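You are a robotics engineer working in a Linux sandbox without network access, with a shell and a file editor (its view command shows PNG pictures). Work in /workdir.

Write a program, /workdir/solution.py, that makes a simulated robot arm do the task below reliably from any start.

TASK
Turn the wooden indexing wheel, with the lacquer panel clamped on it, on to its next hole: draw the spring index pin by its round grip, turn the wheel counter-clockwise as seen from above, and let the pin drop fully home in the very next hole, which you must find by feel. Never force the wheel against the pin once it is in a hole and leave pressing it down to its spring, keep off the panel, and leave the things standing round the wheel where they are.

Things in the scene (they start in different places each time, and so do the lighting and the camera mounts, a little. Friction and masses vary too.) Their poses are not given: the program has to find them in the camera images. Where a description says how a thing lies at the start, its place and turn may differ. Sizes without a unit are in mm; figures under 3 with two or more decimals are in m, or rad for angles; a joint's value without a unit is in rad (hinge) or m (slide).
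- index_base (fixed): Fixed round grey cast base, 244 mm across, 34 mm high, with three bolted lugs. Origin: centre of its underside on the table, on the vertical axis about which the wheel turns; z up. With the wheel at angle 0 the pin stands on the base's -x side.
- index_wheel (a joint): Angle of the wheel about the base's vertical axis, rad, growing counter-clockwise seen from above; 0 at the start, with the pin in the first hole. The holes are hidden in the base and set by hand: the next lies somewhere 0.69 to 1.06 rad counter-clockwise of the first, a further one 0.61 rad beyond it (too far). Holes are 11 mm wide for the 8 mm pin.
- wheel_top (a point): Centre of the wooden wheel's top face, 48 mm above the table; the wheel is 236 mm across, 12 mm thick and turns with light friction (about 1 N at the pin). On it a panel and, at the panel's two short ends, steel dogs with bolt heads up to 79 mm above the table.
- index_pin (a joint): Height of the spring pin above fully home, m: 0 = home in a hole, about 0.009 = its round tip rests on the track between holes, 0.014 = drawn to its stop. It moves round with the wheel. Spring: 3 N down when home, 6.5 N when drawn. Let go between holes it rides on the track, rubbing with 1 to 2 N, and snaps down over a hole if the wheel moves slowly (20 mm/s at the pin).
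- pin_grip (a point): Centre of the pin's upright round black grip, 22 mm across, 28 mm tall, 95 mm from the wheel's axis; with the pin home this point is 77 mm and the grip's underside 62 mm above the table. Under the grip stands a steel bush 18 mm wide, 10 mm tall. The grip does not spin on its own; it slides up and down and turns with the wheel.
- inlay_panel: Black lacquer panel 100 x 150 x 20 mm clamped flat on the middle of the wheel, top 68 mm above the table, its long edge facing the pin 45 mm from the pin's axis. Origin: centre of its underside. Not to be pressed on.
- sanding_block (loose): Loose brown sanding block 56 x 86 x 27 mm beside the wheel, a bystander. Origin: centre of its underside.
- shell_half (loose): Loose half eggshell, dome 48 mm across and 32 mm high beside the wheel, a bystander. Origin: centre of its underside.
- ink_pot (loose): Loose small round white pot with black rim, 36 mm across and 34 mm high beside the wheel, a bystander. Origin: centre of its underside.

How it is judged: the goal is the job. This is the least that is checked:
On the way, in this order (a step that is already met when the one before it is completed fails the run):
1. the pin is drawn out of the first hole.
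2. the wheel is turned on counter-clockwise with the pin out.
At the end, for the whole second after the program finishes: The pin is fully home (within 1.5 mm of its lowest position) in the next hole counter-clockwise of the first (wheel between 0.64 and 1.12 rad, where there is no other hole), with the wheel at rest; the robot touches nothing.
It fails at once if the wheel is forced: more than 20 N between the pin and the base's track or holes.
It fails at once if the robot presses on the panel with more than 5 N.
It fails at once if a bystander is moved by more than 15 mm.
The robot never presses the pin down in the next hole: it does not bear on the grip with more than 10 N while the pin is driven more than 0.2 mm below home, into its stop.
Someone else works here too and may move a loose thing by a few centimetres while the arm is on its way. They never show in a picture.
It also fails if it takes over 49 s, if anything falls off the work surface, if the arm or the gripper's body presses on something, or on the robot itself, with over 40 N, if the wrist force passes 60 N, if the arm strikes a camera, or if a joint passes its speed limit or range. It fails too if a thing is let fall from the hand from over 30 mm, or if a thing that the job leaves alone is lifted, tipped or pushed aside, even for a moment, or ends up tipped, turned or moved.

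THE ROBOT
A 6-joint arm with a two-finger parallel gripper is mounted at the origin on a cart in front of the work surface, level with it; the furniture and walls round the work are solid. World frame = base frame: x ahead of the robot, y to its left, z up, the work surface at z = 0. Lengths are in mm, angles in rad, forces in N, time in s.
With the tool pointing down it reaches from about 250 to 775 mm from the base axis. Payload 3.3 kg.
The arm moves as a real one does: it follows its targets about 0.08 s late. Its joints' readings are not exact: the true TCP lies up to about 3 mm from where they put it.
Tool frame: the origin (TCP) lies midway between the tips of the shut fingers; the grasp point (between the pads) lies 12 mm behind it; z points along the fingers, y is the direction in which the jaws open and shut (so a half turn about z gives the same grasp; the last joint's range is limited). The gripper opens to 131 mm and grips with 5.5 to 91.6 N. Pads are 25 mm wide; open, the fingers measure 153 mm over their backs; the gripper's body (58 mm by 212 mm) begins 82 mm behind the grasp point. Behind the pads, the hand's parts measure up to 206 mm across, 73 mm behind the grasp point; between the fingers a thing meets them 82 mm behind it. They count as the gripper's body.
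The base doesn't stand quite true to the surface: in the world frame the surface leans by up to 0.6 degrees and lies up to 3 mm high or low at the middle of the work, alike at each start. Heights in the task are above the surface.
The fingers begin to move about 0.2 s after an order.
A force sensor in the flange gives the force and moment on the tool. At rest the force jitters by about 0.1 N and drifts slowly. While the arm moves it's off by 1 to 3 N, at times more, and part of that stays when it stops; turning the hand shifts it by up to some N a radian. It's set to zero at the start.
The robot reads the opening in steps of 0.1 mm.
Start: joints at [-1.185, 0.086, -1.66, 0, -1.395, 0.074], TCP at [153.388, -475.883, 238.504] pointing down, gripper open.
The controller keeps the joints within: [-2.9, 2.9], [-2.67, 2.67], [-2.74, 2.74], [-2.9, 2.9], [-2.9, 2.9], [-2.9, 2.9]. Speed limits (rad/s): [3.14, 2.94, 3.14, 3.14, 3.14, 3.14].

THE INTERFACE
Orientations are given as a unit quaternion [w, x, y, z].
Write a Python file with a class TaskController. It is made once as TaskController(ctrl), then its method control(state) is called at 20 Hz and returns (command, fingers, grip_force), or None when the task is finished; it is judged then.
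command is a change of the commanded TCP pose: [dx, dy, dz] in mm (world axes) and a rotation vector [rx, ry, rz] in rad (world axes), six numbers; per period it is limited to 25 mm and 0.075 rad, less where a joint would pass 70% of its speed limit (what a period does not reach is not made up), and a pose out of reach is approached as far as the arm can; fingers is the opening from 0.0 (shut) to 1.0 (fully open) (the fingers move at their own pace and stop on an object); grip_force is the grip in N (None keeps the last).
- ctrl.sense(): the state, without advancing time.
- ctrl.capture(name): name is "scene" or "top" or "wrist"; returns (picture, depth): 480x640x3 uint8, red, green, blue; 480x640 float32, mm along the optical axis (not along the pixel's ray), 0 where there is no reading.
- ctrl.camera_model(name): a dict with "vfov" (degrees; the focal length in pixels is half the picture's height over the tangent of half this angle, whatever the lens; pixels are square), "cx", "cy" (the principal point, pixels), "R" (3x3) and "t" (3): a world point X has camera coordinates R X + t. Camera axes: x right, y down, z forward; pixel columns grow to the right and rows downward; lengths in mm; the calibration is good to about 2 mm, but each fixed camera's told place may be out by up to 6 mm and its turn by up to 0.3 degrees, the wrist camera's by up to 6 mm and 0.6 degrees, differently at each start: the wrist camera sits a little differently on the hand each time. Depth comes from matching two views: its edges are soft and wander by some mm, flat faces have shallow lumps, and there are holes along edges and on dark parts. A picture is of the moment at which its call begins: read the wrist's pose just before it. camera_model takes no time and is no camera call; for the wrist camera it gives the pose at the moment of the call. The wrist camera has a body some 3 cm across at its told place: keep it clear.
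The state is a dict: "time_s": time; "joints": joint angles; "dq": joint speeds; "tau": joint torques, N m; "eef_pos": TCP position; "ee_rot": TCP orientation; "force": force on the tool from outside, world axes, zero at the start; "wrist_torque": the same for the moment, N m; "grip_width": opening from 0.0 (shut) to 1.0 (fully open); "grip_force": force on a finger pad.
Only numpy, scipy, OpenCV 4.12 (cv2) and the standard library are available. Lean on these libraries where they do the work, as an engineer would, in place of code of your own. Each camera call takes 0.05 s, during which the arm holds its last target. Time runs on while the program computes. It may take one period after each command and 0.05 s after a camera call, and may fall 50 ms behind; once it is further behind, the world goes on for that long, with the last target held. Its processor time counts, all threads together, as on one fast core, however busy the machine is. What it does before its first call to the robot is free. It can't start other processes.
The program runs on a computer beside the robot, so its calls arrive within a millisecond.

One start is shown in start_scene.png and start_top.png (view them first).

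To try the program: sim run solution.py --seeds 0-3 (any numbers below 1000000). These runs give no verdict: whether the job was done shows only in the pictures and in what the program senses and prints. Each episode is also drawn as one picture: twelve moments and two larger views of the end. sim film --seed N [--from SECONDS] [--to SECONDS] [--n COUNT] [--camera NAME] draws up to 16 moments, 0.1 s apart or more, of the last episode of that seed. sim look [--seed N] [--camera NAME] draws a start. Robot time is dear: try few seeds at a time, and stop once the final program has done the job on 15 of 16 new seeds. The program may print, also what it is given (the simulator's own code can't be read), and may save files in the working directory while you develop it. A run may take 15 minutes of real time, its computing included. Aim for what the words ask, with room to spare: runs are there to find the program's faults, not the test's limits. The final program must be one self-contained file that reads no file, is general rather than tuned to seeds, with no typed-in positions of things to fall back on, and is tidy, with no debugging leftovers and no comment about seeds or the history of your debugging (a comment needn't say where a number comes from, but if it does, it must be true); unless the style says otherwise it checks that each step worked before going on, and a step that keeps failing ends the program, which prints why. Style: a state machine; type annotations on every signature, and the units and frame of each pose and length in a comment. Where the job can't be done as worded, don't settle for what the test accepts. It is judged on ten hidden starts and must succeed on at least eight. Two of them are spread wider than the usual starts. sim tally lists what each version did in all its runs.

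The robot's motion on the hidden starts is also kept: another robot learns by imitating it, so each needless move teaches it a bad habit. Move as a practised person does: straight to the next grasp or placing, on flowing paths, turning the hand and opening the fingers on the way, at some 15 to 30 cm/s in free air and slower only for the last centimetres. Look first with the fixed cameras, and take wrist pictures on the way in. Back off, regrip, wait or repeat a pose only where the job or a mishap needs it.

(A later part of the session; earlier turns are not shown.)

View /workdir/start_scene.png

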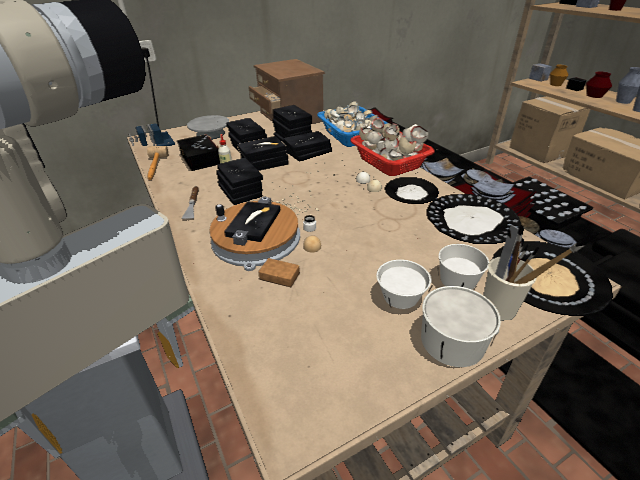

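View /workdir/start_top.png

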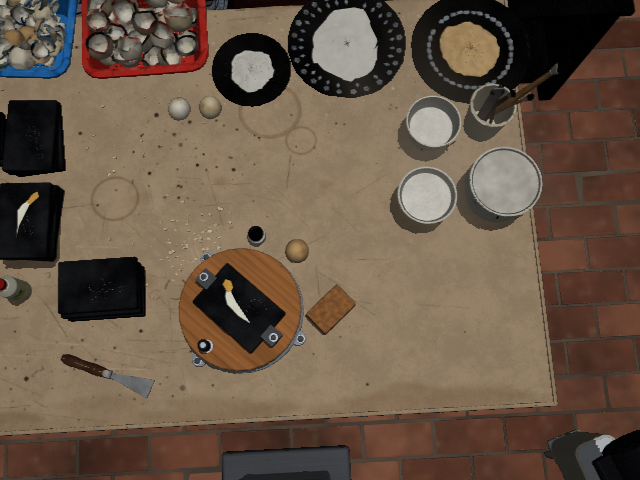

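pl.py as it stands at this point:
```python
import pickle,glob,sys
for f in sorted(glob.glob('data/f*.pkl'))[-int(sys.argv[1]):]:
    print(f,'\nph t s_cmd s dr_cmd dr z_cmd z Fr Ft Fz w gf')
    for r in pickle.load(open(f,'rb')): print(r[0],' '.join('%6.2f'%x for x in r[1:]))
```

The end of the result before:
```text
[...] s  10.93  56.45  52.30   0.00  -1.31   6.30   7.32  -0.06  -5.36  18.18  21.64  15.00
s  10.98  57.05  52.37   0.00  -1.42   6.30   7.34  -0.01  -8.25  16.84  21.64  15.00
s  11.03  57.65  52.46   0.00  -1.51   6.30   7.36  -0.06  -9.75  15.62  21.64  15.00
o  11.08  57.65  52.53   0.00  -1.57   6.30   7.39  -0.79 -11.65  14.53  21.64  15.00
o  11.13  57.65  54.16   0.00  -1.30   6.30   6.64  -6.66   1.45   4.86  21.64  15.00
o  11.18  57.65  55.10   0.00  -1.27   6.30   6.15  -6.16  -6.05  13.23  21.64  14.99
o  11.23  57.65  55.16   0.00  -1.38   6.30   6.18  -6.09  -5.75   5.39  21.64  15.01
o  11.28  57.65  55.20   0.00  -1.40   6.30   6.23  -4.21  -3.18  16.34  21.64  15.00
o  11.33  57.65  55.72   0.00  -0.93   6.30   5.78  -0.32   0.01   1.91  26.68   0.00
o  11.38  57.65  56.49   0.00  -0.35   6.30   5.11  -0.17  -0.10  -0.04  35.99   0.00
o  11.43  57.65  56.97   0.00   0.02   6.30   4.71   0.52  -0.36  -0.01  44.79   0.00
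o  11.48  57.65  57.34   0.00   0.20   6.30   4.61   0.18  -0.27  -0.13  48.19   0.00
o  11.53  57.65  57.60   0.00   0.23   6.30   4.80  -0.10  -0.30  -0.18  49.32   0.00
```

```bash
cd /workdir; cat > solution.py <<'E'
"""Index the wooden wheel on to its next hole.

The top camera finds the wheel and a wrist picture on the way in pins down the
grip. The hand draws the pin, carries it round to just short of the first place
where the hole can be and lets it down on the track. One loose finger then
nudges the grip on until the spring has dropped the pin and the wheel stops.

Units: mm, rad, N, s. Frames: "world" is the robot's base frame (z up), "tool"
has its origin at the TCP, z along the fingers and y along the jaws' travel.
"""
from __future__ import annotations

from collections.abc import Callable, Generator
from dataclasses import dataclass
from enum import Enum, auto
from typing import Any

import cv2
import numpy as np
from scipy.interpolate import BPoly
from scipy.optimize import least_squares
from scipy.spatial.transform import Rotation

Array = np.ndarray
Command = tuple[Array, float, float]  # TCP step (mm, rad; world), opening (0..1), grip (N)

# The wheel; heights are above the table.
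WHEEL_RADIUS = 118.0  # mm
WHEEL_TOP = 48.0  # mm
PANEL_TOP = 68.0  # mm
PANEL_HALF = (50.0, 75.0)  # mm, towards the pin and across
GRIP_TOP = 91.0  # mm, with the pin home
GRIP_WIDTH = 22.0  # mm
PIN_CIRCLE = 95.0  # mm from the wheel's axis
TRACK_LIFT = 9.0  # mm above home, pin resting on the track
HOLE_RANGE = (0.69, 1.06)  # rad from the first hole

# The robot.
PERIOD = 0.05  # s
FULL_OPENING = 131.0  # mm
PAD_HALF_WIDTH = 12.5  # mm along tool x
WRIST_RANGE = 2.7  # rad, the part of the last joint's range that is used

# The motion.
CRUISE_SPEED = 280.0  # mm/s in free air
ACCELERATION = 600.0  # mm/s^2
LOOK_HEIGHT = 95.0  # mm of the TCP above the grasp, for the wrist picture
TIP_HEIGHT = 18.0  # mm of the TCP above the wheel's top at the grasp
CLEAR_HEIGHT = 70.0  # mm of the TCP above the grasp, well clear of the grip
WIDE_OPENING = 56.0  # mm, coming and going
LOOSE_OPENING = 30.0  # mm, round the grip without holding it
HOLD_FORCE = 10.0  # N
LIGHT_FORCE = 5.5  # N
DRAW_LIFT = 11.0  # mm above home, between the track and the pin's upper stop
TURN_SPEED = 70.0  # mm/s at the pin, pin drawn
FEEL_SPEED = 12.0  # mm/s at the pin, pin on the track
LET_GO_ANGLE = 0.50  # rad from the first hole
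STOP_FORCE = 6.0  # N along the pin's circle: the wheel has stopped
JAM_FORCE = 14.0  # N, more than any step needs
HOME_TOLERANCE = 1.5  # mm
MAX_TRIES = 3


class Fault(Exception):
    """A step that cannot be made to work; the text says why."""


class State(Enum):
    SURVEY = auto()
    APPROACH = auto()
    GRIP = auto()
    DRAW = auto()
    TURN = auto()
    FEEL = auto()
    CHECK = auto()
    LEAVE = auto()
    DONE = auto()


Step = Generator[Command, None, State]  # yields one command a period, returns the next state


@dataclass
class Wheel:
    centre: Array  # mm, world xy of the axis
    azimuth: float  # rad, world direction from the axis to the first hole
    top: float  # mm, world z of the wooden face
    grip_height: float = GRIP_TOP - WHEEL_TOP  # mm of the grip's top above that face, pin home

    def outward(self, angle: float) -> Array:
        """World unit vector from the axis to the pin at a wheel angle (rad)."""
        return np.array([np.cos(self.azimuth + angle), np.sin(self.azimuth + angle), 0.0])

    def forward(self, angle: float) -> Array:
        """World unit vector in which the pin moves counter-clockwise at a wheel angle (rad)."""
        return self.outward(angle + np.pi / 2)

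    def tcp(self, angle: float = 0.0, lift: float = 0.0) -> Array:
        """TCP (mm, world) that holds the pin at a wheel angle (rad) and a lift (mm)."""
        return np.r_[self.centre, self.top + TIP_HEIGHT + lift] + PIN_CIRCLE * self.outward(angle)

    def angle_of(self, point: Array) -> float:
        """Wheel angle (rad) at which the pin is in line with a point (mm, world)."""
        return wrap(heading(point[:2] - self.centre) - self.azimuth)


def wrap(angle: float) -> float:
    return float((angle + np.pi) % (2 * np.pi) - np.pi)


def heading(vector: Array) -> float:
    return float(np.arctan2(vector[1], vector[0]))


def ease(share: float) -> float:
    """Smooth ramp from 0 to 1."""
    share = float(np.clip(share, 0.0, 1.0))
    return share * share * (3 - 2 * share)


def pointing_down(yaw: float) -> Rotation:
    """World orientation of the tool pointing down, its x axis at a yaw (rad)."""
    return Rotation.from_euler("xz", [np.pi, yaw])


def distance_from(points: Array, centre: Array) -> Array:
    """Horizontal distances (mm) of points from a centre, both in the world frame."""
    return np.hypot(points[..., 0] - centre[0], points[..., 1] - centre[1])


# ---------------------------------------------------------------- perception


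def point_image(model: dict[str, Any], depth: Array) -> Array:
    """A point (mm, world) for each pixel; NaN where there is no reading."""
    rows, columns = depth.shape
    focal = rows / 2 / np.tan(np.radians(model["vfov"]) / 2)
    z = np.where(depth > 0, depth, np.float32("nan"))
    x = z * ((np.arange(columns) - model["cx"]) / focal).astype(np.float32)
    y = z * ((np.arange(rows) - model["cy"]) / focal).astype(np.float32)[:, None]
    to_world = np.c_[model["R"].T, -model["R"].T @ model["t"]]
    return cv2.transform(cv2.merge([x, y, z]), to_world)


def find_wheel(image: Array) -> Wheel | None:
    """The wheel, to a centimetre or so, in the top camera's points (mm, world)."""
    cell, reach = 4.0, 900.0  # mm: the height map's cell, and its extent from the robot's base
    corner = np.array([0.0, -reach])  # mm, world xy
    shape = (int(reach / cell), int(2 * reach / cell))
    points = image[np.isfinite(image[..., 2])]
    cells = np.floor((points[:, :2] - corner) / cell).astype(int)
    inside = np.all((cells >= 0) & (cells < shape), axis=1)
    heights = np.full(shape, np.nan, np.float32)  # mm, world z
    heights[tuple(cells[inside].T)] = points[inside, 2]

    steps = np.arange(-35, 36) * cell
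    radius = np.hypot(*np.meshgrid(steps, steps))  # mm from the kernel's centre

    def share(found: Array, inner: float, outer: float) -> Array:
        ring = ((radius >= inner) & (radius < outer)).astype(np.float32)
        return cv2.filter2D(found.astype(np.float32), -1, ring / ring.sum(), borderType=cv2.BORDER_CONSTANT)

    # A ring at the wheel's height, with low ground round it and the panel in its middle.
    score = (
        share(abs(heights - WHEEL_TOP) < 12, WHEEL_RADIUS - 18, WHEEL_RADIUS)
        * share(heights < WHEEL_TOP - 12, WHEEL_RADIUS, WHEEL_RADIUS + 18)
        * np.minimum(4 * share(abs(heights - PANEL_TOP) < 12, 0, PANEL_HALF[0]), 1)
    )
    if score.max() < 0.35:
        return None
    centre = corner + (np.array(np.unravel_index(score.argmax(), shape)) + 0.5) * cell

    # The panel's outline gives the pin's direction but for a half turn; the grip settles that.
    face = points[distance_from(points, centre) < WHEEL_RADIUS - 6]
    rise = face[:, 2] - np.median(face[distance_from(face, centre) > 100, 2])  # mm above the wood
    x, y = (face[:, :2] - centre).T[:, None, :]
    azimuths = np.radians(np.arange(0, 180, 2))[:, None]
    along = x * np.cos(azimuths) + y * np.sin(azimuths)
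    across = y * np.cos(azimuths) - x * np.sin(azimuths)
    on_panel = (abs(along) < PANEL_HALF[0]) & (abs(across) < PANEL_HALF[1])
    best = int(np.argmax((on_panel == (rise > (PANEL_TOP - WHEEL_TOP) / 2)).sum(axis=1)))
    bare = [
        np.count_nonzero((np.hypot(along[best] - side * PIN_CIRCLE, across[best]) < GRIP_WIDTH * 0.7) & (rise < 10))
        for side in (1, -1)
    ]
    if min(bare) > 0.6 * max(bare):
        return None
    return Wheel(centre, float(azimuths[best, 0] + np.pi * np.argmin(bare)), WHEEL_TOP)


def mount_error(image: Array, sensed: dict[str, Any]) -> Array | None:
    """How far (mm, world) the wrist camera misplaces things, from where it sees the open fingers."""
    tool = Rotation.from_quat(sensed["ee_rot"], scalar_first=True)
    points = tool.apply(image[image[..., 2] > sensed["eef_pos"][2]] - sensed["eef_pos"], inverse=True)  # mm, tool
    half_gap = sensed["grip_width"] * FULL_OPENING / 2
    pads = points[(abs(points[:, 2] + 21) < 11) & (abs(points[:, 0]) < 30)]
    errors = []
    for side in (-1, 1):
        pad = pads[abs(side * pads[:, 1] - half_gap - 3) < 14]
        if len(pad) < 100:
            return None
        front = np.percentile(pad[:, 0], 90)
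        inner_face = side * np.percentile(side * pad[pad[:, 0] < front - 4, 1], 30)
        errors.append([front - PAD_HALF_WIDTH, inner_face - side * half_gap, 0.0])
    return tool.apply(np.mean(errors, axis=0))


def wood_level(image: Array, wheel: Wheel) -> float | None:
    """World z (mm) at which the wrist camera sees the wooden face."""
    z = image[..., 2]
    wood = z[(distance_from(image, wheel.centre) < WHEEL_RADIUS - 10) & (abs(z - wheel.top) < 12)]
    return float(np.median(wood)) if len(wood) > 1000 else None


def grip_height(image: Array, axis: Array, level: float) -> float | None:
    """Height (mm) of the grip's top above the wood's level, given the pin's axis (mm, world xy)."""
    z = image[..., 2]
    top = z[(distance_from(image, axis) < GRIP_WIDTH / 3) & (abs(z - level - 48) < 14)]
    return float(np.median(top)) - level if len(top) > 40 else None


def refine_wheel(image: Array, rough: Wheel, sensed: dict[str, Any]) -> Wheel | None:
    """The wheel, to a millimetre relative to the hand, in the wrist camera's points (mm, world)."""
    error = mount_error(image, sensed)
    level = wood_level(image, rough)
    if error is None or level is None:
        return None
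    rise = image[..., 2] - level  # mm above the wood
    beside_drop = cv2.dilate((rise < -10).astype(np.uint8), np.ones((3, 3), np.uint8)) > 0
    rim = image[beside_drop & (abs(rise) < 10)]
    rim = rim[abs(distance_from(rim, rough.centre) - WHEEL_RADIUS) < 25].astype(float)
    if len(rim) < 200:
        return None
    circle = least_squares(
        lambda c: distance_from(rim, c) - c[2], [*rough.centre, WHEEL_RADIUS], loss="soft_l1", f_scale=0.7
    ).x
    centre = circle[:2]

    top = image[abs(rise - rough.grip_height) < 6]
    top = top[distance_from(top, rough.tcp()) < 35]
    if len(top) < 100:
        return None
    top = top[distance_from(top, np.median(top, axis=0)) < GRIP_WIDTH * 0.7]
    axis, grip_radius = cv2.minEnclosingCircle(np.ascontiguousarray(top[:, :2]))
    spoke = np.array(axis) - centre
    height = grip_height(image, np.array(axis), level)
    if (
        height is None
        or abs(circle[2] - WHEEL_RADIUS) > 6
        or abs(np.linalg.norm(spoke) - PIN_CIRCLE) > 4
        or abs(2 * grip_radius - GRIP_WIDTH) > 5
    ):
        return None
    return Wheel(centre - error[:2], heading(spoke), level, height)


# ------------------------------------------------------------------- control


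class TaskController:
    def __init__(self, ctrl: Any) -> None:
        self.ctrl = ctrl
        self.sensed: dict[str, Any] = ctrl.sense()
        self.position: Array = np.array(self.sensed["eef_pos"], float)  # mm, world: commanded TCP
        self.rotation = Rotation.from_quat(self.sensed["ee_rot"], scalar_first=True)  # world: commanded
        self.wheel: Wheel
        self.hand_offset = 0.0  # rad, from the pin's azimuth to the yaw of tool x
        self.angle = 0.0  # rad, commanded place of the hand round the wheel
        self.lift = 0.0  # mm, commanded height of the hand above the grasp
        self.grasp_z = 0.0  # mm, world: sensed TCP height with the pin held and home
        self.free_force = np.zeros(3)  # N, world: the sensor's reading with nothing touched
        self.tries = dict.fromkeys(State, 0)
        self.state = State.SURVEY
        self.commands = self.run()

    def control(self, state: dict[str, Any]) -> Command | None:
        self.sensed = state
        return next(self.commands, None)

    def run(self) -> Generator[Command, None, None]:
        steps: dict[State, Callable[[], Step]] = {
            State.SURVEY: self.survey,
            State.APPROACH: self.approach,
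            State.GRIP: self.grip,
            State.DRAW: self.draw,
            State.TURN: self.turn,
            State.FEEL: self.feel,
            State.CHECK: self.check,
            State.LEAVE: self.leave,
        }
        try:
            while self.state is not State.DONE:
                self.state = yield from steps[self.state]()
        except Fault as fault:
            print(f"Stopped in {self.state.name}: {fault}")
            if self.state not in (State.SURVEY, State.APPROACH):
                yield from self.open_wide()
                yield from self.leave()

    # Helpers

    def retry(self, reason: str) -> None:
        """Count a failure of the present state; too many end the program."""
        self.tries[self.state] += 1
        if self.tries[self.state] >= MAX_TRIES:
            raise Fault(reason)
        print(f"{self.state.name}: {reason}; trying again")

    def move(self, position: Array, yaw: float, opening: float, force: float = LIGHT_FORCE) -> Command:
        """Command to a TCP (mm, world) and yaw (rad), with an opening (mm) and a grip (N)."""
        rotation = pointing_down(yaw)
        step = np.r_[position - self.position, (rotation * self.rotation.inv()).as_rotvec()]
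        self.position, self.rotation = position, rotation
        return step, opening / FULL_OPENING, force

    def on_wheel(self, opening: float, force: float = LIGHT_FORCE) -> Command:
        """Command to the present angle and lift, the jaws (opening in mm) along the pin's circle."""
        yaw = self.wheel.azimuth + self.angle + self.hand_offset
        return self.move(self.wheel.tcp(self.angle, self.lift), yaw, opening, force)

    def picture(self, camera: str) -> Array:
        """A camera's points (mm, world)."""
        model = self.ctrl.camera_model(camera)
        return point_image(model, self.ctrl.capture(camera)[1])

    def yaw(self) -> float:
        """Commanded world yaw (rad) of tool x."""
        return heading(self.rotation.apply([1.0, 0.0, 0.0]))

    def opening(self) -> float:
        """Sensed opening (mm)."""
        return self.sensed["grip_width"] * FULL_OPENING

    def load(self) -> Array:
        """Force (N, world) of the pin on the hand."""
        return self.sensed["force"] - self.free_force

    def pin_lift(self) -> float:
        """Sensed height (mm) of the held pin above home."""
        return float(self.sensed["eef_pos"][2] - self.grasp_z)

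    def hand_angle(self) -> float:
        """Sensed place (rad) of the hand round the wheel."""
        return self.wheel.angle_of(self.sensed["eef_pos"])

    def open_wide(self) -> Generator[Command, None, None]:
        """Open until the fingers are off the grip."""
        for _ in range(round(1.0 / PERIOD)):
            yield self.on_wheel(WIDE_OPENING)
            if self.opening() > LOOSE_OPENING + 8:
                return

    def hand_turn(self) -> float:
        """Turn (rad) of the hand to the grasp, camera over the wheel if the last joint allows it."""
        joints = self.sensed["joints"]
        swing = wrap(heading(self.wheel.tcp()) - joints[0])
        for self.hand_offset in (np.pi, 0.0):
            turn = wrap(self.wheel.azimuth + self.hand_offset - self.yaw())
            wrist = joints[5] + swing - turn
            if wrist < WRIST_RANGE and wrist - HOLE_RANGE[1] > -WRIST_RANGE:
                return turn
        raise Fault("no grasp lies within the last joint's range")

    # States

    def survey(self) -> Step:
        while (wheel := find_wheel(self.picture("top"))) is None:
            self.retry("the top camera does not show the wheel and its pin")
            yield np.zeros(6), 1.0, LIGHT_FORCE
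        self.wheel = wheel
        return State.APPROACH

    def approach(self) -> Step:
        """One curve that ends straight down round the grip, corrected by a wrist picture on the way."""
        rough, start, start_yaw, turn = self.wheel, self.position, self.yaw(), self.hand_turn()
        goal, above = rough.tcp(), rough.tcp(lift=LOOK_HEIGHT - 20)
        knots = np.array([start, (start + above) / 2 + [0, 0, 50], above + [0, 0, 130], above])
        path = np.vstack([BPoly(knots[:, None], [0, 1])(np.linspace(0, 1, 200)), goal])  # mm, world
        stations = np.r_[0, np.cumsum(np.linalg.norm(np.diff(path, axis=0), axis=1))]  # mm along the path
        length = stations[-1]
        travelled = speed = 0.0  # mm, mm/s
        found_at: float | None = None  # mm along the path at which the wheel was refined
        while travelled < length:
            if found_at is None and length - travelled < LOOK_HEIGHT + 10:
                sensed = self.ctrl.sense()
                wheel = refine_wheel(self.picture("wrist"), rough, sensed)
                if wheel is None:
                    self.retry("the wrist camera does not show the wheel and its pin")
                else:
                    self.wheel, found_at = wheel, travelled
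            braking = np.sqrt(ACCELERATION / 2 * (length - travelled))
            speed = min(speed + ACCELERATION * PERIOD, CRUISE_SPEED, braking)
            travelled = min(travelled + speed * PERIOD, length)
            blend = 0.0 if found_at is None else ease((travelled - found_at) / (0.7 * (length - found_at)))
            position = np.array([np.interp(travelled, stations, axis) for axis in path.T])
            yaw = start_yaw + turn * ease(travelled / (length - LOOK_HEIGHT))
            yield self.move(
                position + blend * (self.wheel.tcp() - goal),
                yaw + blend * wrap(self.wheel.azimuth - rough.azimuth),
                WIDE_OPENING,
            )
        return State.GRIP

    def grip(self) -> Step:
        for _ in range(round(1.5 / PERIOD)):
            if self.opening() > LOOSE_OPENING:
                self.free_force = self.sensed["force"]
            yield self.on_wheel(0.0, HOLD_FORCE)
            if self.sensed["grip_force"] > HOLD_FORCE / 2 and abs(self.opening() - GRIP_WIDTH) < 2:
                self.grasp_z = self.sensed["eef_pos"][2]
                return State.DRAW
        self.retry(f"the jaws closed to {self.opening():.1f} mm and not on the grip")
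        yield from self.open_wide()
        return State.GRIP

    def draw(self) -> Step:
        for tick in range(1, round(2.0 / PERIOD)):
            self.lift = DRAW_LIFT * ease(tick * PERIOD / 0.45)
            yield self.on_wheel(0.0, HOLD_FORCE)
            if np.linalg.norm(self.load()) > JAM_FORCE:
                raise Fault("the pin binds in the first hole")
            if self.pin_lift() > TRACK_LIFT:
                return State.TURN
        raise Fault("the pin does not come up")

    def turn(self) -> Step:
        """Carry the drawn pin round, slowing to the feeling speed where it is let go."""
        speed = 0.0  # mm/s at the pin
        while self.angle < LET_GO_ANGLE:
            left = (LET_GO_ANGLE - self.angle) * PIN_CIRCLE
            speed = min(speed + ACCELERATION / 3 * PERIOD, TURN_SPEED, np.sqrt(FEEL_SPEED**2 + ACCELERATION / 2 * left))
            self.angle += speed * PERIOD / PIN_CIRCLE
            yield self.on_wheel(0.0, HOLD_FORCE)
            if -self.load() @ self.wheel.forward(self.angle) > JAM_FORCE:
                raise Fault("the wheel does not turn")
        return State.FEEL

    def feel(self) -> Step:
        """Nudge the grip on with one finger until the wheel stops against the pin."""
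        while self.hand_angle() < HOLE_RANGE[1] + 0.12:
            self.angle += FEEL_SPEED * PERIOD / PIN_CIRCLE
            yield self.on_wheel(LOOSE_OPENING)
            if -self.load() @ self.wheel.forward(self.angle) > STOP_FORCE:
                break
        self.angle = self.hand_angle() - 2.0 / PIN_CIRCLE
        return State.CHECK

    def check(self) -> Step:
        yield from self.open_wide()
        image = self.picture("wrist")
        level = wood_level(image, self.wheel)
        height = grip_height(image, self.wheel.tcp(self.hand_angle()), level)
        print(self.hand_angle(), height, self.wheel)
        return State.LEAVE

    def leave(self) -> Step:
        start, ticks = self.lift, round(0.7 / PERIOD)
        for tick in range(1, ticks + 4):
            self.lift = start + (CLEAR_HEIGHT - start) * ease(tick / ticks)
            yield self.on_wheel(WIDE_OPENING)
        return State.DONE
E
cat > tail.py <<'E'

import pickle as _p, time as _t
_Base=TaskController
class TaskController(_Base):
    def __init__(s,c):
        super().__init__(c); s._log=[]; s._pics=[]
    def picture(s,cam):
        im=super().picture(cam); s._pics.append((cam,s.state.name,s.sensed,im)); return im
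    def control(s,st):
        r=super().control(st)
        if hasattr(s,'wheel'):
            w=s.wheel;a=s.hand_angle();F=st['force']-s.free_force
            s._log.append((s.state.name[:4],st['time_s'],s.angle*95,a*95,np.hypot(*(st['eef_pos'][:2]-w.centre))-95,s.lift,st['eef_pos'][2]-w.tcp()[2],F@w.outward(a),-F@w.forward(a),F[2],st['grip_width']*131,st['grip_force'],*st['eef_pos']))
        if r is None:
            n=_t.time_ns();print('log',n,getattr(s,'wheel',None))
            _p.dump(s._log,open(f'data/f{n}.pkl','wb'));_p.dump(s._pics,open(f'data/i{n}.pkl','wb'))
        return r
E
cat > pl.py <<'E'
import pickle,glob,sys
for f in sorted(glob.glob('data/f*.pkl'))[-int(sys.argv[1]):]:
    print(f,'\nph t s_cmd s dr z_cmd z Fr push Fz w gf')
    for r in pickle.load(open(f,'rb')):
        if len(sys.argv)<3 or r[0] in sys.argv[2]: print(r[0],' '.join('%.1f'%x if i else '%.2f'%x for i,x in enumerate(r[1:12])))
E
python3 - <<'E'
import solution as S,pickle,glob,time,numpy as np
for f in sorted(glob.glob('data/p*.pkl')):
    m,im,d=pickle.load(open(f,'rb'))['top'];t=time.process_time();print(S.find_wheel(S.point_image(m,d)),time.process_time()-t)
for f in sorted(glob.glob('data/w*.pkl')):
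    c,a,out,log=pickle.load(open(f,'rb'))
    for st,m,im,d in out: t=time.process_time();print(S.refine_wheel(S.point_image(m,d),S.Wheel(c,a,48),st),time.process_time()-t)
E
cat solution.py tail.py > dev.py; sim run dev.py --seeds 1-2; python3 pl.py 2 GRIP,DRAW,TURN,FEEL,CHEC
```

```text
Wheel(centre=array([502.,  22.]), azimuth=3.7699111843077517, top=48.0, grip_height=43.0) 0.842492332
Wheel(centre=array([634., -26.]), azimuth=2.9321531433504737, top=48.0, grip_height=43.0) 0.5444572859999997
Wheel(centre=array([554., -58.]), azimuth=1.361356816555577, top=48.0, grip_height=43.0) 0.3341479879999998
Wheel(centre=array([ 542., -106.]), azimuth=1.6755160819145565, top=48.0, grip_height=43.0) 0.4107489169999998
Wheel(centre=array([650., -54.]), azimuth=2.1642082724729685, top=48.0, grip_height=43.0) 0.13294569899999997
Wheel(centre=array([526.,  30.]), azimuth=2.129301687433082, top=48.0, grip_height=43.0) 0.573786525
Wheel(centre=array([547.58094941, -58.33450979]), azimuth=1.355258819290272, top=51.29036331176758, grip_height=42.1981086730957) 0.043645476000000016
Wheel(centre=array([547.53706588, -58.42796461]), azimuth=1.3552444755760884, top=51.27052307128906, grip_height=42.23347473144531) 0.028215160999999433
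Wheel(centre=array([546.95938068, -59.02216423]), azimuth=1.3485166392726582, top=51.2527961730957, grip_height=42.08829879760742) 0.028054876999999756
Wheel(centre=array([628.72186255, -22.54340298]), azimuth=2.931048573739675, top=51.487144470214844, grip_height=42.40370178222656) 0.030690413000000305
Wheel(centre=array([628.89261229, -22.9357905 ]), azimuth=2.9241088607432912, top=51.48360824584961, grip_height=42.37771987915039) 0.030260267000000063
Wheel(centre=array([628.69132542, -23.16326657]), azimuth=2.9179832978837497, top=51.51958465576172, grip_height=42.396575927734375) 0.029710836999999657
Wheel(centre=array([502.6700569 ,  13.19925107]), azimuth=-2.5351811706264167, top=48.50593566894531, grip_height=42.060752868652344) 0.026304709000000592
Wheel(centre=array([502.73678163,  12.53817156]), azimuth=-2.5418758719313743, top=48.61558532714844, grip_height=42.20154571533203) 0.02897194699999961
Wheel(centre=array([502.69307139,  12.39328127]), azimuth=-2.543633176799249, top=48.728904724121094, grip_height=42.223876953125) 0.04409141899999991
Wheel(centre=array([ 529.12847733, -109.48444791]), azimuth=1.6350493343440227, top=46.25831985473633, grip_height=42.51736068725586) 0.030354423000000352
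Wheel(centre=array([ 529.25917609, -109.99356278]), azimuth=1.6399626012460757, top=46.46085739135742, grip_height=42.66850662231445) 0.028022202999999912
Wheel(centre=array([ 529.2351648 , -109.56767364]), azimuth=1.6374304038684713, top=46.6222038269043, grip_height=42.601680755615234) 0.03271677099999959
seed 1: ran (8.67 s, 0.37 s of it while the program computed)
  peaks (forces smoothed over 0.04 s; joint_speed as a share of its limit): {'wrist_N': 8.29, 'joint_speed': 0.23}
  printed:
    Stopped in DRAW: the pin does not come up
    log 1799217296539986588 Wheel(centre=array([502.6931851 ,  13.08691984]), azimuth=-2.533878627435263, top=48.49597930908203, grip_height=42.02507019042969)
seed 2: ran (12.19 s, 0.19 s of it while the program computed)
  peaks (forces smoothed over 0.04 s; joint_speed as a share of its limit): {'wrist_N': 9.47, 'joint_speed': 0.26}
  printed:
    0.9613726029557377 41.87848663330078 Wheel(centre=array([ 529.47003785, -109.64366677]), azimuth=1.6485333926522032, top=46.21511459350586, grip_height=42.58419418334961)
    log 1799217302430456481 Wheel(centre=array([ 529.47003785, -109.64366677]), azimuth=1.6485333926522032, top=46.21511459350586, grip_height=42.58419418334961)
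seed 1 drawn, picture: /workdir/pics/film_14_1.png
seed 2 drawn, picture: /workdir/pics/film_14_2.png
2 run
data/f1799217296539986588.pkl 
ph t s_cmd s dr z_cmd z Fr push Fz w gf
GRIP 3.82 0.0 0.3 0.2 0.0 0.9 0.0 0.0 0.0 56.0 0.0
GRIP 3.87 0.0 0.3 0.3 0.0 0.4 0.0 0.0 0.0 56.0 0.0
GRIP 3.92 0.0 0.3 0.3 0.0 0.3 0.0 0.0 0.0 56.0 0.0
GRIP 3.97 0.0 0.3 0.2 0.0 0.3 0.0 0.0 0.0 56.0 0.0
GRIP 4.02 0.0 0.3 0.2 0.0 0.3 0.0 0.0 0.0 56.0 0.0
GRIP 4.07 0.0 0.3 0.2 0.0 0.4 0.0 0.0 0.0 51.0 0.0
GRIP 4.12 0.0 0.3 0.2 0.0 0.3 0.0 0.0 0.0 41.5 0.0
GRIP 4.17 0.0 0.3 0.2 0.0 0.3 0.0 0.0 0.0 30.7 0.0
DRAW 4.22 0.0 0.3 0.2 0.4 0.4 0.5 -0.4 0.9 21.6 10.2
DRAW 4.27 0.0 0.3 0.2 1.4 0.3 0.6 -0.5 0.8 21.6 10.0
DRAW 4.32 0.0 0.3 0.2 2.9 0.3 0.6 -0.3 0.9 21.6 10.0
DRAW 4.37 0.0 0.3 0.2 4.6 0.3 0.7 -0.4 0.9 21.6 10.0
DRAW 4.42 0.0 0.3 0.2 6.4 0.4 -1.1 -2.0 -3.4 21.6 10.0
DRAW 4.47 0.0 -0.1 0.4 8.1 1.0 -6.0 -2.3 -4.8 21.6 10.0
DRAW 4.52 0.0 -0.5 0.4 9.6 2.5 -7.1 -2.6 -4.8 21.6 10.0
DRAW 4.57 0.0 -0.5 0.4 10.6 4.5 -6.4 -2.5 -5.2 21.6 10.0
DRAW 4.62 0.0 -0.5 0.4 11.0 6.3 -5.4 -2.0 -5.2 21.6 10.0
DRAW 4.67 0.0 -0.5 0.4 11.0 7.7 -5.1 -1.9 -5.8 21.6 10.0
DRAW 4.72 0.0 -0.5 0.4 11.0 8.4 -5.2 -1.5 -5.8 21.6 10.0
DRAW 4.77 0.0 -0.5 0.4 11.0 8.6 -5.6 -1.2 -5.8 21.6 10.0
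DRAW 4.82 0.0 -0.5 0.4 11.0 8.6 -5.7 -1.4 -5.9 21.6 10.0
DRAW 4.87 0.0 -0.5 0.4 11.0 8.6 -5.6 -1.7 -6.0 21.6 10.0
DRAW 4.92 0.0 -0.5 0.4 11.0 8.6 -5.6 -1.7 -6.1 21.6 10.0
DRAW 4.97 0.0 -0.5 0.4 11.0 8.6 -5.3 -1.5 -6.0 21.6 10.0
DRAW 5.02 0.0 -0.5 0.4 11.0 8.6 -5.4 -1.5 -5.9 21.6 10.0
DRAW 5.07 0.0 -0.5 0.4 11.0 8.6 -5.3 -1.8 -5.8 21.6 10.0
DRAW 5.12 0.0 -0.5 0.4 11.0 8.6 -5.5 -1.6 -5.7 21.6 10.0
DRAW 5.17 0.0 -0.5 0.4 11.0 8.6 -5.4 -1.4 -6.1 21.6 10.0
DRAW 5.22 0.0 -0.5 0.4 11.0 8.6 -5.4 -1.5 -5.8 21.6 10.0
DRAW 5.27 0.0 -0.5 0.4 11.0 8.6 -5.4 -1.4 -5.8 21.6 10.0
DRAW 5.32 0.0 -0.5 0.4 11.0 8.6 -5.4 -1.7 -5.6 21.6 10.0
DRAW 5.37 0.0 -0.5 0.4 11.0 8.6 -5.5 -1.5 -5.6 21.6 10.0
DRAW 5.42 0.0 -0.5 0.4 11.0 8.6 -5.6 -1.6 -5.9 21.6 10.0
DRAW 5.47 0.0 -0.5 0.4 11.0 8.6 -5.4 -1.4 -5.8 21.6 10.0
DRAW 5.52 0.0 -0.5 0.4 11.0 8.6 -5.4 -1.8 -5.7 21.6 10.0
DRAW 5.57 0.0 -0.5 0.4 11.0 8.6 -5.5 -1.4 -5.6 21.6 10.0
DRAW 5.62 0.0 -0.5 0.4 11.0 8.6 -5.4 -1.6 -5.8 21.6 10.0
DRAW 5.67 0.0 -0.5 0.4 11.0 8.6 -5.2 -1.5 -5.7 21.6 10.0
DRAW 5.72 0.0 -0.5 0.4 11.0 8.6 -5.5 -1.5 -5.8 21.6 10.0
DRAW 5.77 0.0 -0.5 0.4 11.0 8.6 -5.2 -1.3 -5.9 21.6 10.0
DRAW 5.82 0.0 -0.5 0.4 11.0 8.6 -5.5 -1.5 -5.9 21.6 10.0
DRAW 5.87 0.0 -0.5 0.4 11.0 8.6 -5.8 -1.6 -5.7 21.6 10.0
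DRAW 5.92 0.0 -0.5 0.4 11.0 8.6 -5.2 -1.8 -5.9 21.6 10.0
DRAW 5.97 0.0 -0.5 0.4 11.0 8.6 -5.3 -1.3 -5.8 21.6 10.0
DRAW 6.02 0.0 -0.5 0.4 11.0 8.6 -5.5 -1.5 -6.0 21.6 10.0
DRAW 6.07 0.0 -0.5 0.4 11.0 8.6 -5.4 -1.4 -6.0 21.6 10.0
DRAW 6.12 0.0 -0.5 0.4 11.0 8.6 -5.4 -1.5 -5.8 21.6 10.0
DRAW 6.17 0.0 -0.5 0.4 11.0 8.6 -5.2 -1.7 -5.9 21.6 10.0
DRAW 6.22 0.0 -0.6 0.5 11.0 8.6 -5.9 -1.4 -5.7 21.8 5.5
DRAW 6.27 0.0 -0.6 0.5 11.0 8.6 -6.0 -1.3 -5.9 21.8 5.5
DRAW 6.32 0.0 -0.6 0.5 11.0 8.6 -5.9 -1.5 -6.0 21.8 5.5
DRAW 6.37 0.0 -0.6 0.5 11.0 8.6 -5.9 -1.5 -6.0 21.8 5.5
DRAW 6.42 0.0 -1.1 1.3 11.0 8.6 0.2 -0.2 0.1 26.9 0.0
DRAW 6.47 0.0 -1.4 1.8 11.0 8.7 -0.2 0.0 -0.5 36.2 0.0
DRAW 6.52 0.0 -1.2 1.5 11.9 9.1 -0.1 -0.6 -0.2 47.1 0.0
DRAW 6.57 0.0 -0.9 1.0 14.3 9.7 -0.8 -0.2 -0.4 52.8 0.0
DRAW 6.62 0.0 -0.8 0.8 18.0 10.6 -0.4 -0.3 -1.0 54.9 0.0
DRAW 6.67 0.0 -0.8 0.9 22.7 12.4 0.2 -0.5 -0.4 55.6 0.0
DRAW 6.72 0.0 -0.9 1.0 28.2 15.5 1.2 -0.9 -0.8 55.9 0.0
DRAW 6.77 0.0 -0.8 0.8 34.2 20.0 0.2 -0.6 -0.6 56.0 0.0
DRAW 6.82 0.0 -0.6 0.5 40.5 25.7 -0.3 -0.0 -2.3 56.0 0.0
DRAW 6.87 0.0 -0.4 0.2 46.8 32.0 -1.2 -0.3 -0.6 56.0 0.0
DRAW 6.92 0.0 -0.1 -0.1 52.8 38.7 0.4 0.8 -0.7 56.0 0.0
DRAW 6.97 0.0 0.0 -0.4 58.3 45.4 0.3 0.5 0.7 56.0 0.0
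DRAW 7.02 0.0 0.2 -0.5 63.0 51.8 0.1 -0.7 -0.1 56.0 0.0
DRAW 7.07 0.0 0.3 -0.6 66.7 57.6 -0.0 -1.1 0.2 56.0 0.0
DRAW 7.12 0.0 0.4 -0.6 69.1 62.7 -0.2 1.1 1.0 56.0 0.0
DRAW 7.17 0.0 0.5 -0.6 70.0 66.9 -0.2 0.4 0.0 56.0 0.0
DRAW 7.22 0.0 0.6 -0.6 70.0 69.7 -0.4 -0.2 0.4 56.0 0.0
DRAW 7.27 0.0 0.6 -0.6 70.0 71.2 0.0 -0.8 0.5 56.0 0.0
DRAW 7.32 0.0 0.5 -0.5 70.0 71.3 0.5 -0.3 -0.3 56.0 0.0
DRAW 7.37 0.0 0.5 -0.5 70.0 71.3 0.2 -0.3 -0.1 56.0 0.0
data/f1799217302430456481.pkl 
ph t s_cmd s dr z_cmd z Fr push Fz w gf
GRIP 3.89 0.0 -0.0 -0.2 0.0 1.3 0.0 0.0 0.0 56.0 0.0
GRIP 3.94 0.0 0.0 -0.2 0.0 0.5 0.0 0.0 0.0 56.0 0.0
GRIP 3.99 0.0 0.0 -0.2 0.0 0.3 0.0 0.0 0.0 56.0 0.0
GRIP 4.04 0.0 0.0 -0.2 0.0 0.3 0.0 0.0 0.0 56.0 0.0
GRIP 4.09 0.0 0.0 -0.2 0.0 0.3 0.0 0.0 0.0 56.0 0.0
GRIP 4.14 0.0 0.0 -0.2 0.0 0.3 0.0 0.0 0.0 51.0 0.0
GRIP 4.19 0.0 -0.0 -0.2 0.0 0.3 0.0 0.0 0.0 41.5 0.0
GRIP 4.24 0.0 0.0 -0.2 0.0 0.3 0.0 0.0 0.0 30.7 0.0
DRAW 4.29 0.0 -0.2 -0.2 0.4 0.3 0.8 -4.7 3.2 21.8 10.2
DRAW 4.34 0.0 -0.2 -0.2 1.4 0.3 0.8 1.8 3.1 21.8 10.0
DRAW 4.39 0.0 -0.3 -0.2 2.9 0.3 0.9 1.3 2.9 21.8 10.0
DRAW 4.44 0.0 -0.2 -0.2 4.6 0.3 1.0 1.5 2.7 21.8 10.0
DRAW 4.49 0.0 -0.2 -0.3 6.4 0.3 1.2 2.4 1.3 21.8 10.0
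DRAW 4.54 0.0 0.5 -0.2 8.1 0.7 -0.1 3.2 -3.9 21.8 10.0
DRAW 4.59 0.0 1.0 -0.2 9.6 1.8 1.1 7.4 -8.0 21.8 10.0
DRAW 4.64 0.0 1.0 -0.2 10.6 3.6 0.9 6.4 -6.9 21.8 10.0
DRAW 4.69 0.0 1.1 -0.2 11.0 5.5 0.7 4.9 -6.1 21.8 10.0
DRAW 4.74 0.0 1.3 -0.2 11.0 7.0 0.7 3.7 -5.8 21.8 10.0
DRAW 4.79 0.0 1.5 -0.1 11.0 8.0 1.4 3.4 -6.2 21.8 10.0
DRAW 4.84 0.0 1.5 -0.1 11.0 8.7 1.6 2.6 -6.3 21.8 10.0
DRAW 4.89 0.0 1.5 -0.2 11.0 9.1 0.8 2.0 -6.4 21.8 10.0
TURN 4.94 0.5 1.5 -0.1 11.0 9.4 1.0 1.4 -6.4 21.8 10.0
TURN 4.99 1.5 1.4 -0.1 11.0 9.7 1.2 1.0 -6.8 21.8 10.0
TURN 5.04 3.0 1.4 -0.1 11.0 10.0 1.3 -0.3 -7.4 21.8 10.0
TURN 5.09 5.0 1.1 -0.2 11.0 10.9 1.1 -1.2 -8.2 21.8 10.0
TURN 5.14 7.5 1.2 -0.2 11.0 12.0 1.4 0.6 -6.9 21.8 10.0
TURN 5.19 10.5 2.6 -0.2 11.0 12.6 2.0 0.8 -7.6 21.8 10.0
TURN 5.24 14.0 5.2 -0.2 11.0 12.8 2.0 0.8 -7.4 21.8 10.0
TURN 5.29 17.5 8.6 -0.2 11.0 12.8 1.4 1.3 -7.8 21.8 10.0
TURN 5.34 21.0 12.2 -0.2 11.0 12.8 0.2 1.3 -7.3 21.8 10.0
TURN 5.39 24.5 15.6 -0.3 11.0 12.9 1.4 1.5 -7.7 21.8 10.0
TURN 5.44 28.0 19.1 -0.3 11.0 13.0 0.4 1.3 -6.9 21.8 10.0
TURN 5.49 31.5 22.6 -0.4 11.0 13.1 0.1 1.3 -7.2 21.8 10.0
TURN 5.54 35.0 26.1 -0.4 11.0 13.1 -0.2 0.6 -6.6 21.8 10.0
TURN 5.59 38.1 29.6 -0.5 11.0 13.2 0.8 1.5 -6.9 21.8 10.0
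TURN 5.64 40.8 33.1 -0.5 11.0 13.2 -0.2 2.2 -7.3 21.8 10.0
TURN 5.69 43.2 36.4 -0.5 11.0 13.2 -1.3 2.4 -7.6 21.8 10.0
TURN 5.74 45.1 39.3 -0.6 11.0 13.3 -2.1 2.1 -6.9 21.8 10.0
TURN 5.79 46.5 41.8 -0.6 11.0 13.4 -0.9 2.3 -7.6 21.8 10.0
TURN 5.84 47.6 43.9 -0.6 11.0 13.4 -1.2 1.7 -6.7 21.8 10.0
FEEL 5.89 48.2 45.6 -0.7 11.0 13.4 -1.9 1.8 -7.0 21.8 10.0
FEEL 5.94 48.8 46.8 -0.7 11.0 13.4 -1.0 1.3 -7.2 21.9 5.5
FEEL 5.99 49.4 47.6 -0.7 11.0 13.3 -0.6 1.9 -7.0 21.9 5.5
FEEL 6.04 50.0 48.2 -0.7 11.0 12.9 -0.8 2.2 -6.8 21.9 5.5
FEEL 6.09 50.6 48.8 -0.7 11.0 12.5 -1.7 1.6 -6.9 21.9 5.5
FEEL 6.14 51.2 49.5 -0.5 11.0 12.4 0.8 0.4 -0.6 26.2 0.0
FEEL 6.19 51.8 50.1 -0.5 11.0 12.4 0.6 0.7 0.0 28.7 0.0
FEEL 6.24 52.4 50.7 -0.4 11.0 12.4 0.2 0.7 -0.2 29.6 0.0
FEEL 6.29 53.0 51.3 -0.4 11.0 12.2 0.0 0.9 -0.3 29.8 0.0
FEEL 6.34 53.6 52.0 -0.4 11.0 12.1 0.6 1.1 -0.5 29.9 0.0
FEEL 6.39 54.2 52.7 -0.3 11.0 11.9 0.6 0.8 -0.8 29.9 0.0
FEEL 6.44 54.8 53.1 -0.4 11.0 11.9 1.4 4.1 0.4 30.1 1.6
FEEL 6.49 55.4 53.3 -0.5 11.0 11.9 1.7 3.1 -0.6 30.1 1.1
FEEL 6.54 56.0 54.0 -0.5 11.0 11.9 0.1 4.8 -0.3 30.1 1.7
FEEL 6.59 56.6 54.6 -0.5 11.0 11.8 0.6 4.9 -0.6 30.1 1.8
FEEL 6.64 57.2 55.3 -0.5 11.0 11.8 1.3 3.8 -0.3 30.1 1.6
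FEEL 6.69 57.8 56.1 -0.4 11.0 11.7 -0.1 2.8 0.1 30.1 1.0
FEEL 6.74 58.4 56.9 -0.4 11.0 11.6 1.0 3.5 0.9 30.1 1.0
FEEL 6.79 59.0 57.5 -0.4 11.0 11.7 -0.3 3.7 1.2 30.1 1.1
FEEL 6.84 59.6 58.2 -0.4 11.0 11.7 0.5 3.6 1.3 30.1 1.1
FEEL 6.89 60.2 58.9 -0.4 11.0 11.6 -0.1 3.6 1.7 30.1 1.1
FEEL 6.94 60.8 59.5 -0.3 11.0 11.6 0.2 3.9 1.5 30.1 1.4
FEEL 6.99 61.4 60.1 -0.4 11.0 11.6 -0.2 3.3 1.8 30.1 1.4
FEEL 7.04 62.0 60.5 -0.5 11.0 11.6 -0.1 3.3 0.8 30.1 1.1
FEEL 7.09 62.6 61.2 -0.4 11.0 11.6 0.5 2.7 1.4 30.1 0.9
FEEL 7.14 63.2 61.9 -0.4 11.0 11.5 -1.2 4.0 1.9 30.1 1.0
FEEL 7.19 63.8 62.5 -0.3 11.0 11.5 -1.7 3.4 1.3 30.1 1.1
FEEL 7.24 64.4 63.1 -0.3 11.0 11.5 -0.5 2.6 1.3 30.1 1.1
FEEL 7.29 65.0 63.7 -0.3 11.0 11.5 -0.1 2.1 1.5 30.1 0.9
FEEL 7.34 65.6 64.3 -0.3 11.0 11.5 0.2 3.1 1.0 30.1 1.3
FEEL 7.39 66.2 65.0 -0.3 11.0 11.5 0.3 2.5 0.6 30.1 0.8
FEEL 7.44 66.8 65.6 -0.2 11.0 11.4 -1.1 2.8 0.7 30.1 0.9
FEEL 7.49 67.4 66.2 -0.2 11.0 11.4 -1.2 3.5 0.8 30.1 1.1
FEEL 7.54 68.0 66.8 -0.2 11.0 11.4 -0.5 2.7 0.7 30.1 1.0
FEEL 7.59 68.6 67.4 -0.2 11.0 11.4 -1.4 2.8 0.7 30.1 0.8
FEEL 7.64 69.2 68.0 -0.2 11.0 11.4 -0.5 2.6 0.6 30.1 0.8
FEEL 7.69 69.8 68.6 -0.2 11.0 11.4 -0.4 3.1 0.3 30.1 1.2
FEEL 7.74 70.4 69.2 -0.2 11.0 11.4 -1.7 3.0 0.1 30.1 0.9
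FEEL 7.79 71.0 69.8 -0.2 11.0 11.4 0.4 2.8 0.1 30.1 0.9
FEEL 7.84 71.6 70.4 -0.2 11.0 11.4 -0.6 2.3 -0.3 30.1 1.1
FEEL 7.89 72.2 71.0 -0.2 11.0 11.4 -1.2 2.8 -0.1 30.1 1.2
FEEL 7.94 72.8 71.6 -0.2 11.0 11.4 -1.1 2.7 -0.7 30.1 0.9
FEEL 7.99 73.4 72.2 -0.2 11.0 11.4 -0.2 2.6 -0.5 30.1 0.8
FEEL 8.04 74.0 72.7 -0.3 11.0 11.4 -0.7 5.1 0.3 30.1 1.9
FEEL 8.09 74.6 73.3 -0.3 11.0 11.4 -0.4 3.8 0.5 30.1 1.1
FEEL 8.14 75.2 73.9 -0.3 11.0 11.4 -0.0 2.7 0.1 30.1 0.8
FEEL 8.19 75.8 74.6 -0.2 11.0 11.4 -2.4 3.5 -0.3 30.1 1.0
FEEL 8.24 76.4 75.2 -0.2 11.0 11.4 -0.3 2.8 -0.6 30.1 0.9
FEEL 8.29 77.0 75.8 -0.2 11.0 11.4 -0.4 2.5 -0.5 30.1 0.7
FEEL 8.34 77.6 76.4 -0.2 11.0 11.4 -1.9 3.4 -0.5 30.1 1.1
FEEL 8.39 78.2 77.1 -0.2 11.0 11.4 -2.2 3.8 -0.9 30.1 1.1
FEEL 8.44 78.8 77.7 -0.2 11.0 11.4 -2.1 3.9 -0.8 30.1 1.3
FEEL 8.49 79.4 78.2 -0.2 11.0 11.4 -1.9 3.2 -0.7 30.1 1.1
FEEL 8.54 80.0 78.8 -0.2 11.0 11.4 -1.1 3.0 -0.7 30.1 0.8
FEEL 8.59 80.6 79.4 -0.2 11.0 11.4 -1.2 2.4 -1.5 30.1 0.6
FEEL 8.64 81.2 80.0 -0.3 11.0 11.4 -2.9 3.2 -0.9 30.1 1.2
FEEL 8.69 81.8 80.6 -0.3 11.0 11.4 -1.6 3.7 -1.1 30.1 1.4
FEEL 8.74 82.4 81.1 -0.3 11.0 11.5 -1.7 4.0 -1.7 30.1 1.2
FEEL 8.79 83.0 81.8 -0.3 11.0 11.4 -0.9 2.8 -0.1 30.1 0.8
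FEEL 8.84 83.6 82.4 -0.2 11.0 11.4 -1.2 3.1 -0.1 30.1 1.1
FEEL 8.89 84.2 83.1 -0.2 11.0 11.4 -0.7 2.9 -1.0 30.1 0.7
FEEL 8.94 84.8 83.8 -0.0 11.0 11.3 0.9 1.3 -1.1 30.1 0.1
FEEL 8.99 85.4 84.4 0.0 11.0 11.3 0.2 2.3 0.9 30.1 0.7
FEEL 9.04 86.0 85.0 0.0 11.0 11.3 0.6 0.7 -0.3 30.1 0.0
FEEL 9.09 86.6 85.7 0.0 11.0 11.3 0.4 0.9 -0.2 29.9 0.0
FEEL 9.14 87.2 86.3 0.1 11.0 11.3 -0.2 0.9 -0.5 29.9 0.0
FEEL 9.19 87.8 86.9 0.1 11.0 11.3 0.2 1.4 -0.6 29.9 0.0
FEEL 9.24 88.4 87.5 0.1 11.0 11.3 0.3 1.5 -0.8 29.9 0.0
FEEL 9.29 89.0 88.1 0.1 11.0 11.3 0.1 1.2 -0.4 29.9 0.0
FEEL 9.34 89.6 88.6 0.0 11.0 11.4 0.6 2.3 -0.5 29.9 0.3
FEEL 9.39 90.2 89.1 0.0 11.0 11.4 0.3 2.2 -0.7 30.1 0.5
FEEL 9.44 90.8 89.6 -0.0 11.0 11.4 0.1 2.5 -0.8 30.1 0.5
FEEL 9.49 91.4 90.2 -0.0 11.0 11.4 0.4 2.2 -1.1 30.1 0.6
FEEL 9.54 92.0 90.8 -0.0 11.0 11.4 0.3 2.0 -1.6 30.1 0.6
FEEL 9.59 92.6 91.4 -0.1 11.0 11.4 0.5 3.4 -1.6 30.1 1.4
FEEL 9.64 93.2 91.5 -0.1 11.0 11.4 -0.0 5.8 -1.6 30.1 2.2
CHEC 9.69 89.7 91.7 -0.2 11.0 11.4 -0.2 7.9 -3.2 30.1 3.2
CHEC 9.74 89.7 91.7 -0.2 11.0 11.4 0.1 8.4 -3.8 30.1 3.2
CHEC 9.79 89.7 91.6 -0.1 11.0 11.4 2.6 4.8 -2.6 30.1 2.0
CHEC 9.84 89.7 91.4 -0.0 11.0 11.4 2.3 3.3 -1.7 30.1 1.0
CHEC 9.89 89.7 91.4 0.0 11.0 11.4 2.6 3.4 -1.8 30.1 1.1
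CHEC 9.94 89.7 91.4 -0.0 11.0 11.4 0.4 0.7 -0.8 35.1 0.0
```

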